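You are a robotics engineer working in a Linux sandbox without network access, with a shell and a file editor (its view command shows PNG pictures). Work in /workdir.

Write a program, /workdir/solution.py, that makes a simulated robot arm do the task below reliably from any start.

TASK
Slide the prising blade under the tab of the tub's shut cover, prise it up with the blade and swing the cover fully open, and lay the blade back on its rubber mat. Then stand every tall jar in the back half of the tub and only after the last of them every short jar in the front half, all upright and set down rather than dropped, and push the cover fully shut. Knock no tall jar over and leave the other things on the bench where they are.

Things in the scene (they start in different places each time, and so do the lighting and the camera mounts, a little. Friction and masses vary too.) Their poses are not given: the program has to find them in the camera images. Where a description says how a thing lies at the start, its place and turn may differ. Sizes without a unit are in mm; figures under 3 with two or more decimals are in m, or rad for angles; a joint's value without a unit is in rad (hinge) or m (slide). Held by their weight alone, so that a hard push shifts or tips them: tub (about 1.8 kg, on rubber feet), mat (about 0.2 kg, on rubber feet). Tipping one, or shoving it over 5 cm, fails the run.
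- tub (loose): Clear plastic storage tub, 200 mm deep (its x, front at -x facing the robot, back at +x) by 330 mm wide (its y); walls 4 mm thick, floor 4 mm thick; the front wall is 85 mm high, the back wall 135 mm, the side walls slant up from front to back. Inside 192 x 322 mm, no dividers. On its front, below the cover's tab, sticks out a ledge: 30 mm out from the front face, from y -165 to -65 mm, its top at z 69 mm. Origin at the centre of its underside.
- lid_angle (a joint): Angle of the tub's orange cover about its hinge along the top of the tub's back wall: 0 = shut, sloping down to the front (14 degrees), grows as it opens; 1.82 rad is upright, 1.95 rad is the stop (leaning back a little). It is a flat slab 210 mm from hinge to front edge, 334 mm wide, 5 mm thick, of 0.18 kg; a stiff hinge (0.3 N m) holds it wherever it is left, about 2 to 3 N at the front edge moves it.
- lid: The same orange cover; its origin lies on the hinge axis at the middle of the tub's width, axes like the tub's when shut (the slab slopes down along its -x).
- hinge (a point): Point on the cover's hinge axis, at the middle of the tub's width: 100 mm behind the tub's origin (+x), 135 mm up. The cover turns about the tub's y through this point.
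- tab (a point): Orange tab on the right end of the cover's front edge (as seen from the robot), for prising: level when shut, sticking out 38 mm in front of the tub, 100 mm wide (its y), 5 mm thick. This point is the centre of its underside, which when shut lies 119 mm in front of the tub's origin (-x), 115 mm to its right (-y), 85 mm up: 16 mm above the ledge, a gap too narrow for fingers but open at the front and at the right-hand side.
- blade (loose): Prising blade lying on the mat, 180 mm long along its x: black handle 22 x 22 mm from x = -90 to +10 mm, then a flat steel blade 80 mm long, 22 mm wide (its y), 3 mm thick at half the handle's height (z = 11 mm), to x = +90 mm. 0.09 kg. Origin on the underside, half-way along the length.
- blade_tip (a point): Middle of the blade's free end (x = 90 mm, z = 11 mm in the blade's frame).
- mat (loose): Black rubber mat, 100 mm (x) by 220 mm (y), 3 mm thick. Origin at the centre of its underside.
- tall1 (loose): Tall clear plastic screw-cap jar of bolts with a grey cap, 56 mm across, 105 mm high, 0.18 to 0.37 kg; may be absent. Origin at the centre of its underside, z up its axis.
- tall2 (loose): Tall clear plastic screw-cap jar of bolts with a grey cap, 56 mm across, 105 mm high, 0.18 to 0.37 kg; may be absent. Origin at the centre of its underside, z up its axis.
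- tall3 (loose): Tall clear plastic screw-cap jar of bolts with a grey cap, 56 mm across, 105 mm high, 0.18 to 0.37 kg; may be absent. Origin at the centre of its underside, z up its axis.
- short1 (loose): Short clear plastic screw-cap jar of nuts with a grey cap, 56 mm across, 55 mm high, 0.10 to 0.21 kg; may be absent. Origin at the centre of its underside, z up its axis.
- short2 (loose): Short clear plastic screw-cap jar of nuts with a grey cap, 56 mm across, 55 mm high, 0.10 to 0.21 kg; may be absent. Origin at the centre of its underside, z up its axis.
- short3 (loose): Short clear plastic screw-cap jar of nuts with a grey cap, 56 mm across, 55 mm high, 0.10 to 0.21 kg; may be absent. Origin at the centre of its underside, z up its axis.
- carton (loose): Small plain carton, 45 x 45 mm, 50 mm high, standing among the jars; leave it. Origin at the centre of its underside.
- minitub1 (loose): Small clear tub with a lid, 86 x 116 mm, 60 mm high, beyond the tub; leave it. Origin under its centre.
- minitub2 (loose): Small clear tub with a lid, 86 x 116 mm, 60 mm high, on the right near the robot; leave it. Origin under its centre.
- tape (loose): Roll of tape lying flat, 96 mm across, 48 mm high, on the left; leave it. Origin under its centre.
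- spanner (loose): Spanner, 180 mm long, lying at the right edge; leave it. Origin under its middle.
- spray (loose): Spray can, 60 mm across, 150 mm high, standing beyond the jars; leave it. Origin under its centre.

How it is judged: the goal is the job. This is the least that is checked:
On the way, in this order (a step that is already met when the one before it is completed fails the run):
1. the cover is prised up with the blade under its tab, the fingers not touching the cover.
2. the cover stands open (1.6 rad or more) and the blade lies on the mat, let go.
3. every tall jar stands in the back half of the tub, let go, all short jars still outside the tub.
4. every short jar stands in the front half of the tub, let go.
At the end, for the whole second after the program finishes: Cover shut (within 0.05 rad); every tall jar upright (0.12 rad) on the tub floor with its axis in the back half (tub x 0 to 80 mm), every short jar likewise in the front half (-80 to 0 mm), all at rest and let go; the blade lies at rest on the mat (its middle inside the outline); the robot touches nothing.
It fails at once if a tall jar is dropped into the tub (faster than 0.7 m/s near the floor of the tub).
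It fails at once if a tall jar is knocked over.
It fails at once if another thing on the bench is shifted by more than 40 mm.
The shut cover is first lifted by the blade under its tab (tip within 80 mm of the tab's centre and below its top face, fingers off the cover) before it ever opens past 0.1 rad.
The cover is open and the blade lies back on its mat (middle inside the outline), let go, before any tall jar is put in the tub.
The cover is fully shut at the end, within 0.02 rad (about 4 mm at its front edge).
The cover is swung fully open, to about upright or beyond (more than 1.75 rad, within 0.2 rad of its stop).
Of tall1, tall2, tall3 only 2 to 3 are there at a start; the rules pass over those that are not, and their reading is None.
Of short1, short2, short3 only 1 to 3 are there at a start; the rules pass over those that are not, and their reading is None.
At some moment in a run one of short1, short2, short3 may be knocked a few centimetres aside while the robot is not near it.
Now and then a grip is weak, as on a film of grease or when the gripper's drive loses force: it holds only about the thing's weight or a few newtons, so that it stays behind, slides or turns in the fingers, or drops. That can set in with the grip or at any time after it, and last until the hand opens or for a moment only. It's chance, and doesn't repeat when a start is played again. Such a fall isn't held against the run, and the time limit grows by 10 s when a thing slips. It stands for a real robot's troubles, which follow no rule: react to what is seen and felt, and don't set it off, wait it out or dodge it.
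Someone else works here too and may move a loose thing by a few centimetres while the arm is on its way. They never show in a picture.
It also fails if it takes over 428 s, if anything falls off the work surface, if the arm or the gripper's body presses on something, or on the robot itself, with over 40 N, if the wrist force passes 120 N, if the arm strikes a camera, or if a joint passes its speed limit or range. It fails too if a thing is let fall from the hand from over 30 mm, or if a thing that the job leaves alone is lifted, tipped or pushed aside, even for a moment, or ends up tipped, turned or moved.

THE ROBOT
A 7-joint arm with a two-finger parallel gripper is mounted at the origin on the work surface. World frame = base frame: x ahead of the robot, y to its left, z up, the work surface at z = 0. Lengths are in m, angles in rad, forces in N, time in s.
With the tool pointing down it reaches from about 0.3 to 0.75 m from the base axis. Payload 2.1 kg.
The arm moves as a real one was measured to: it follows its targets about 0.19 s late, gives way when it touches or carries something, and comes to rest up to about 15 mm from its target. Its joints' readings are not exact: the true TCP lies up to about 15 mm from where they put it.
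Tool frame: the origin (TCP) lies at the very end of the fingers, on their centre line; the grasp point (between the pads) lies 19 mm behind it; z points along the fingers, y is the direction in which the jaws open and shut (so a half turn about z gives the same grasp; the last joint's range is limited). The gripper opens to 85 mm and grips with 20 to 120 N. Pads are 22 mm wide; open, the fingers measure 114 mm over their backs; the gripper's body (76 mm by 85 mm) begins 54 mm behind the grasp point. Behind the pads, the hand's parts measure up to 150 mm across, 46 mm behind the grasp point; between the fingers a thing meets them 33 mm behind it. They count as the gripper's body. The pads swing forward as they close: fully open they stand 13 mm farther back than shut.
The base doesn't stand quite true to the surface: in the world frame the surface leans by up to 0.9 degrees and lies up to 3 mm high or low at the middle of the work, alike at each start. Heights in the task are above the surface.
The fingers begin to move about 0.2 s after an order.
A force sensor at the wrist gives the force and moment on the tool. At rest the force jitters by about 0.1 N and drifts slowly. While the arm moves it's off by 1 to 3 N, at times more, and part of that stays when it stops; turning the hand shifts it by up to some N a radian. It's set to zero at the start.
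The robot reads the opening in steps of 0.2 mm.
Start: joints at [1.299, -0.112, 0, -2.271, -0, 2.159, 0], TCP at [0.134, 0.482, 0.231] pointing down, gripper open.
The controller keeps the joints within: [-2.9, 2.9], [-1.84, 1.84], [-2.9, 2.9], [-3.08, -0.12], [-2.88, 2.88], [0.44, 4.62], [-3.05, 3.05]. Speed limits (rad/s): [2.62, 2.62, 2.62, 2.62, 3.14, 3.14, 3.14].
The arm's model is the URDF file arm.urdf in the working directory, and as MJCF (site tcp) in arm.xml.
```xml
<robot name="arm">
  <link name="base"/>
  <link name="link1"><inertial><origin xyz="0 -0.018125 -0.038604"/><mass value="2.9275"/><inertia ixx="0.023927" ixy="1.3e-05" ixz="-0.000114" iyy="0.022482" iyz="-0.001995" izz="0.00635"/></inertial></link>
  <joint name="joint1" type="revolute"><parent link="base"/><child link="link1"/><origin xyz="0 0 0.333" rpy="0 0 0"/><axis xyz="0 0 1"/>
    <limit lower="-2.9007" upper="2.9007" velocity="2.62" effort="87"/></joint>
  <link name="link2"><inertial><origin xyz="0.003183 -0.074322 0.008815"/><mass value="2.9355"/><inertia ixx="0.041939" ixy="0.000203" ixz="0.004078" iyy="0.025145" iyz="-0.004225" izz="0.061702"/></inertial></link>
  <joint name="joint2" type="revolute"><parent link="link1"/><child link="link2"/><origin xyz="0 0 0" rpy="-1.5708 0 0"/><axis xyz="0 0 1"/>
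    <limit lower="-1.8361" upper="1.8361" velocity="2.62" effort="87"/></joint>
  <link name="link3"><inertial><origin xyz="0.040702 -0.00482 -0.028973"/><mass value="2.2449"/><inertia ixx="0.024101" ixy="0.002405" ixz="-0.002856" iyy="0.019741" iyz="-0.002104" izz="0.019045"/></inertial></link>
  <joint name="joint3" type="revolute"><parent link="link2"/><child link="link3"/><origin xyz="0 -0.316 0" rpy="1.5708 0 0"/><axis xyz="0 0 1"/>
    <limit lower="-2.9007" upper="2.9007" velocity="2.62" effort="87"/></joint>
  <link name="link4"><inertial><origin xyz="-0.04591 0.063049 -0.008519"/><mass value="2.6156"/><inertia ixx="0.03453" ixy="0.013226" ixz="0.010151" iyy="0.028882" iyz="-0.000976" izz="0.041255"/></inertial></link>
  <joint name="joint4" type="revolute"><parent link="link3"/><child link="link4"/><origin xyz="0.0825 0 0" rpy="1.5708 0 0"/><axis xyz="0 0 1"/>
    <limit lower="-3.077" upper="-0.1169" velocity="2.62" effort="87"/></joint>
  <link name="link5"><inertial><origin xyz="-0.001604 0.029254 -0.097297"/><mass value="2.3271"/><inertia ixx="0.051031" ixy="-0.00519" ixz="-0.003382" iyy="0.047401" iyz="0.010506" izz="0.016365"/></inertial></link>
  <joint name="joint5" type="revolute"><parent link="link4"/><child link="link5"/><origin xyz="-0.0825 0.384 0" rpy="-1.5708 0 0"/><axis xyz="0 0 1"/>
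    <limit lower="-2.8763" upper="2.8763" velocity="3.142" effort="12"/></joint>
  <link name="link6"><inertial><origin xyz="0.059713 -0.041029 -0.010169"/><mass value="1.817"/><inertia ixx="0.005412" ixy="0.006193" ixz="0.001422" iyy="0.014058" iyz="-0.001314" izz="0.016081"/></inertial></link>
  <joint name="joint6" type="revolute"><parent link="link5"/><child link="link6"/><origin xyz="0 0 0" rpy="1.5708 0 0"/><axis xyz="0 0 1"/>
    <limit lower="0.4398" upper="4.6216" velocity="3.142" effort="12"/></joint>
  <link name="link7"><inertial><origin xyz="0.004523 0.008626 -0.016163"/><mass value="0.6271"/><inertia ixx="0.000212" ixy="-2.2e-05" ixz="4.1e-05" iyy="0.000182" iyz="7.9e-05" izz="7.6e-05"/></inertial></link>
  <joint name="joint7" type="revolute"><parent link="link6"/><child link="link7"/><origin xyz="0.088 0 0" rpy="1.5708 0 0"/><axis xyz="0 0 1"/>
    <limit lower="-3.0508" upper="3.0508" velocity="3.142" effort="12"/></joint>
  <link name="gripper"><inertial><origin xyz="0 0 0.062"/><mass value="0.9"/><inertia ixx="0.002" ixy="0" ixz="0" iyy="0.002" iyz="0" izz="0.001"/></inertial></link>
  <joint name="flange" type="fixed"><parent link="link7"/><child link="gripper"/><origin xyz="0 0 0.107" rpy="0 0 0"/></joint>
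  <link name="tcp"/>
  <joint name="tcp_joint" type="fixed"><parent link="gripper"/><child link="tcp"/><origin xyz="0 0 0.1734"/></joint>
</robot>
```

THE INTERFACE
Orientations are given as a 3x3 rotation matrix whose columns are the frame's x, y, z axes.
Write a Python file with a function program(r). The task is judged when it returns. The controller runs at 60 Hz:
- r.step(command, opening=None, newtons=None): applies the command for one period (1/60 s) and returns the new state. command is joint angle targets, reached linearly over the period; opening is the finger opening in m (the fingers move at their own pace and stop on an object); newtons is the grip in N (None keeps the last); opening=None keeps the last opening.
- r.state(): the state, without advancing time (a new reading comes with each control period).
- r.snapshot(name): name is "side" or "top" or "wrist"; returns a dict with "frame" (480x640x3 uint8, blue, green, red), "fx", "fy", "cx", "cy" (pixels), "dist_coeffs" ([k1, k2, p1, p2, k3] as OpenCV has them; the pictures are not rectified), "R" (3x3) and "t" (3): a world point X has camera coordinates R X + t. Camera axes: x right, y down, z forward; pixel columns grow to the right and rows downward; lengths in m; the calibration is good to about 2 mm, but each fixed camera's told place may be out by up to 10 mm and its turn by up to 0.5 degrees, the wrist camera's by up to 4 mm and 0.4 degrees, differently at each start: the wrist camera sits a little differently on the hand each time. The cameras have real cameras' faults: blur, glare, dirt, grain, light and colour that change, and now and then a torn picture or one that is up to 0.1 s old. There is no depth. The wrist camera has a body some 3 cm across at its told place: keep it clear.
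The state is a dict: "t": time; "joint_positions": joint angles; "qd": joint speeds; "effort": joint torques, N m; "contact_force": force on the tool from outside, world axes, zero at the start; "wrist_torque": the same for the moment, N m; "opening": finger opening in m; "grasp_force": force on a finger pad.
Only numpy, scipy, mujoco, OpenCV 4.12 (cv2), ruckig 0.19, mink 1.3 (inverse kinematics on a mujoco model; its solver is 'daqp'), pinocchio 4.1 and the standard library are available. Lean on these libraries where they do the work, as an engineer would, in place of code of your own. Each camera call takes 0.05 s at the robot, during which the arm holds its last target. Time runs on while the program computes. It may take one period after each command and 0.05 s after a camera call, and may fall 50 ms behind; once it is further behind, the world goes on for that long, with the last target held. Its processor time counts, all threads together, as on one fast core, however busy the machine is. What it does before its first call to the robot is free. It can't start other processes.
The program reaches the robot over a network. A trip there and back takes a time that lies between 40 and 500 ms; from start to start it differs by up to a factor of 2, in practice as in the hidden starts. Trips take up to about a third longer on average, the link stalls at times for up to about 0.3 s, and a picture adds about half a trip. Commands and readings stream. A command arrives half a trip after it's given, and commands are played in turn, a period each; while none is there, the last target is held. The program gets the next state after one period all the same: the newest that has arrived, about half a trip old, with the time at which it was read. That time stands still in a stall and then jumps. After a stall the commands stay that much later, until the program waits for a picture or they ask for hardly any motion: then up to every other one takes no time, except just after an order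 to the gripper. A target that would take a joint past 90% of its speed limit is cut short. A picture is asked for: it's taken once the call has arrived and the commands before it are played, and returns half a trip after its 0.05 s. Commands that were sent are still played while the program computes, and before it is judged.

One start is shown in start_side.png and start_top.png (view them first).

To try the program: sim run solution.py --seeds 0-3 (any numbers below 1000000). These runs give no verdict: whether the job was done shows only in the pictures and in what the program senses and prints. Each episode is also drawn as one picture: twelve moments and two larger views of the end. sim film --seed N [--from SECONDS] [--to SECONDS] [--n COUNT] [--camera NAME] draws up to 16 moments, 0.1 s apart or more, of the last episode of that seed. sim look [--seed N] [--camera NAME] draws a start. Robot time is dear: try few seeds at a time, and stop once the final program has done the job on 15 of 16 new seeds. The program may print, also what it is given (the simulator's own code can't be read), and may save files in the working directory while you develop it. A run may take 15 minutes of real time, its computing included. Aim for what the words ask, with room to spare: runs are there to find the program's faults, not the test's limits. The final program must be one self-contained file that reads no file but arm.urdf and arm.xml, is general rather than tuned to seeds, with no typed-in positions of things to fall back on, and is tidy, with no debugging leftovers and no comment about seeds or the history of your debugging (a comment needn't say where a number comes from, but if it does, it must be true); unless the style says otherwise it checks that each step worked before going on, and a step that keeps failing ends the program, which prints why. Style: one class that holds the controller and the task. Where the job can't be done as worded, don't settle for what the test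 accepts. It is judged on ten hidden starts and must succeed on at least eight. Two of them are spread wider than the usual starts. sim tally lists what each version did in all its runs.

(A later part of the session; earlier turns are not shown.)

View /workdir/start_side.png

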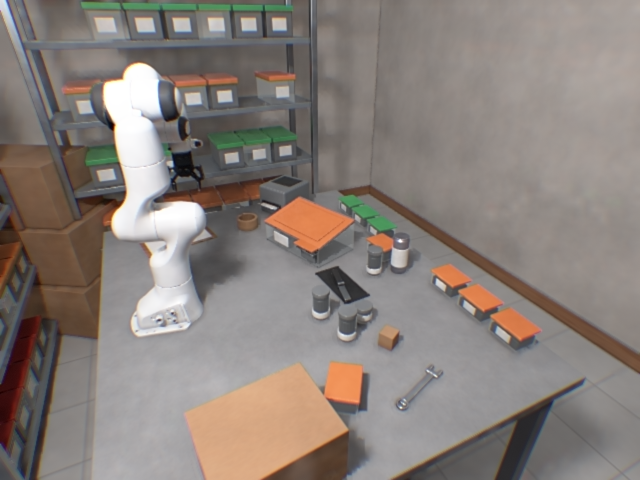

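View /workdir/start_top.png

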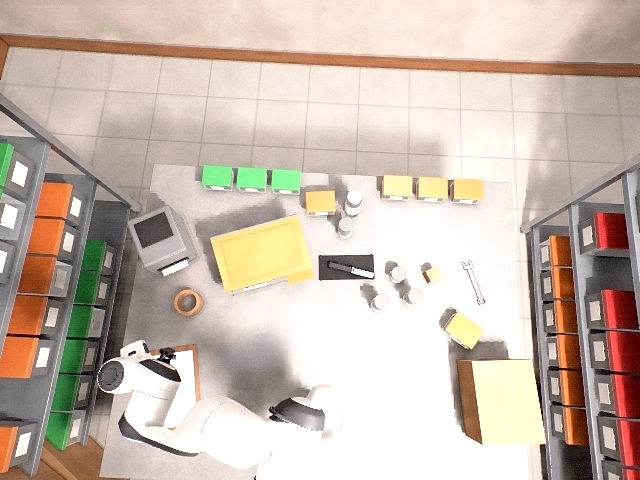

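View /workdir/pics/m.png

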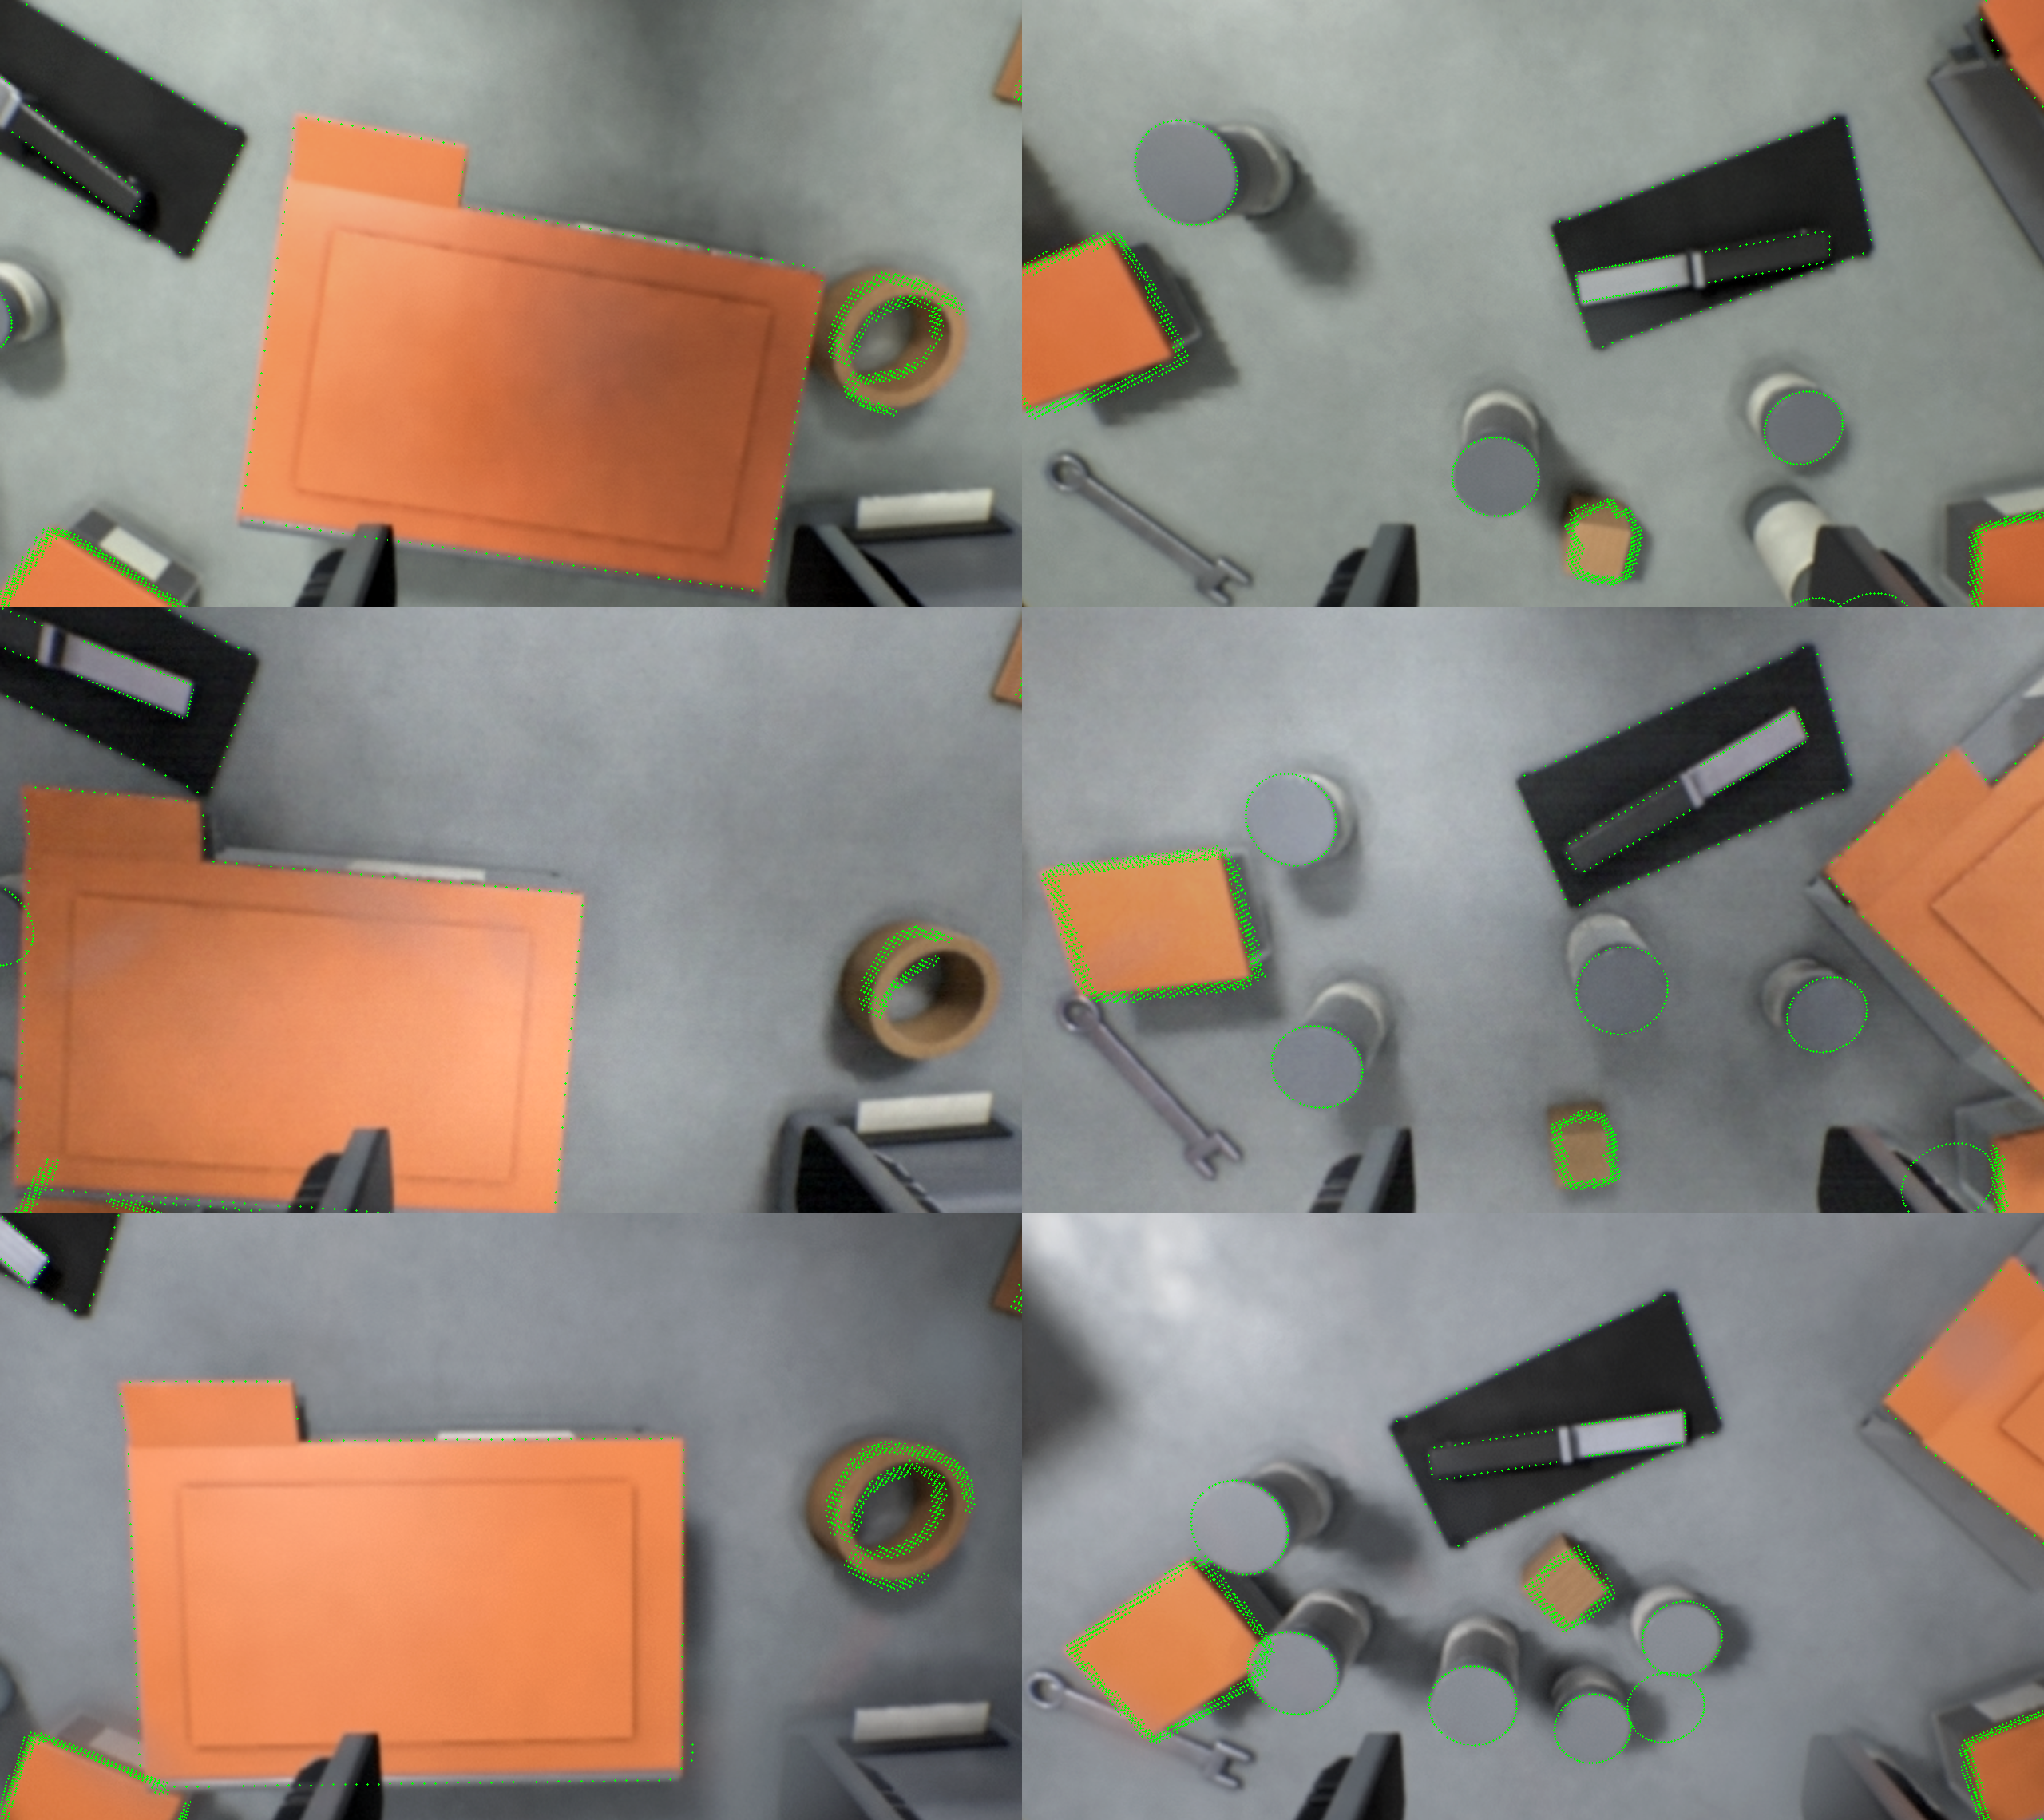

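```bash
cd /workdir; python - <<'E'
s=open('solution.py').read()
s=s.replace("""    profile = sum(sample(view.image, lines + k * along[:, None]) for k in (-2, 0, 2)) / 3
    slope = np.sqrt(np.mean((profile[:, 2:] - profile[:, :-2]) ** 2, 2))
""","""    profile = np.exp(sum(sample(view.image, lines + k * along[:, None]) for k in (-2, 0, 2)) / 3)
    slope = np.sqrt(np.mean((profile[:, 2:] - profile[:, :-2]) ** 2, 2)) / profile.mean((1, 2))[:, None]
""")
open('solution.py','w').write(s)
E
cat > dev/shape.py <<'E'
from off import *
import solution as S
def seg(E):
    d=(E[:,1]-E[:,0])*1e4; return np.r_[0,np.cumsum(np.abs(np.diff(d,axis=0)).max(1)>.1)],d
sc,dc=seg(COVER_EDGES); sm,dm=seg(MAT_EDGES)
nc=np.cross(dc,[0,0,1]); nm=-np.cross(dm,[0,0,1])
for k in range(6):
    log,p=pickle.load(open(f'data/sv{k}.pkl','rb')); W=[a for a in p if a['name']=='wrist' and a['state']['opening']>.08]
    T=TubTask(Fake(W)); V=[T.look() for _ in W]; T.study(V)
    J=[c for c in T.jars() if c.merit>1.25]; obs=[]
    things=[(lambda p,v:cover_outline(p,0,v),T.tub),(lambda p,v:placed(p,MAT_EDGES),T.mat)]+[(lambda p,v:CAP_EDGES+p[:3],np.r_[c.centre,0]) for c in J]
    for i,(o,pose) in enumerate(things):
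        for v in V:
            f,su=fit_outline([v],o,pose,(.01,.01,.005,.02),(5,3))
            if su>.5: obs.append((i,find_edges(v,o(f,v),3),local(f,o(f,v))))
    n=len(things)
    def err(x):
        T.set_calibration(x[:15]); [T.aim(v) for v in V]
        P=[np.r_[a[:2],t[1][2],a[2]] for a,t in zip(x[15:15+3*n].reshape(-1,3),things)]; e=x[15+3*n:]
        off=[(nc*e[:7][sc][:,None])[:,None],(nm*e[7:11][sm][:,None])[:,None]]+[CAP_EDGES/.0283*e[11]]*len(J)
        return np.concatenate([.3*m.weight*misses(m,placed(P[i],sh+off[i])) for i,m,sh in obs]+[(x-pr)/sp])
    pr=np.r_[np.zeros(15),np.ravel([t[1][[0,1,3]] for t in things]),np.zeros(12)]
    sp=np.r_[[0.012] * 6, 0.004, 0.01, 0.01, [0.001] * 3, [0.003] * 3, [0.02, 0.02, 0.05] * n,[.002]*12]
    r=least_squares(err,np.r_[T.values,pr[15:]],x_scale=sp,loss='soft_l1',f_scale=.3,max_nfev=20)
    print(np.median(abs(r.fun))/.3,r.x[:15],'\n    ',np.round(r.x[-12:]*1000,1))
E
cd /workdir; OMP_NUM_THREADS=1 PYTHONPATH=dev python dev/shape.py
```

```text
Traceback (most recent call last):
  File "/workdir/dev/shape.py", line 1, in <module>
    from off import *
  File "/workdir/dev/off.py", line 2, in <module>
    from solution import *
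  File "/workdir/solution.py", line 13, in <module>
    import cv2
ModuleNotFoundError: No module named 'cv2'
```

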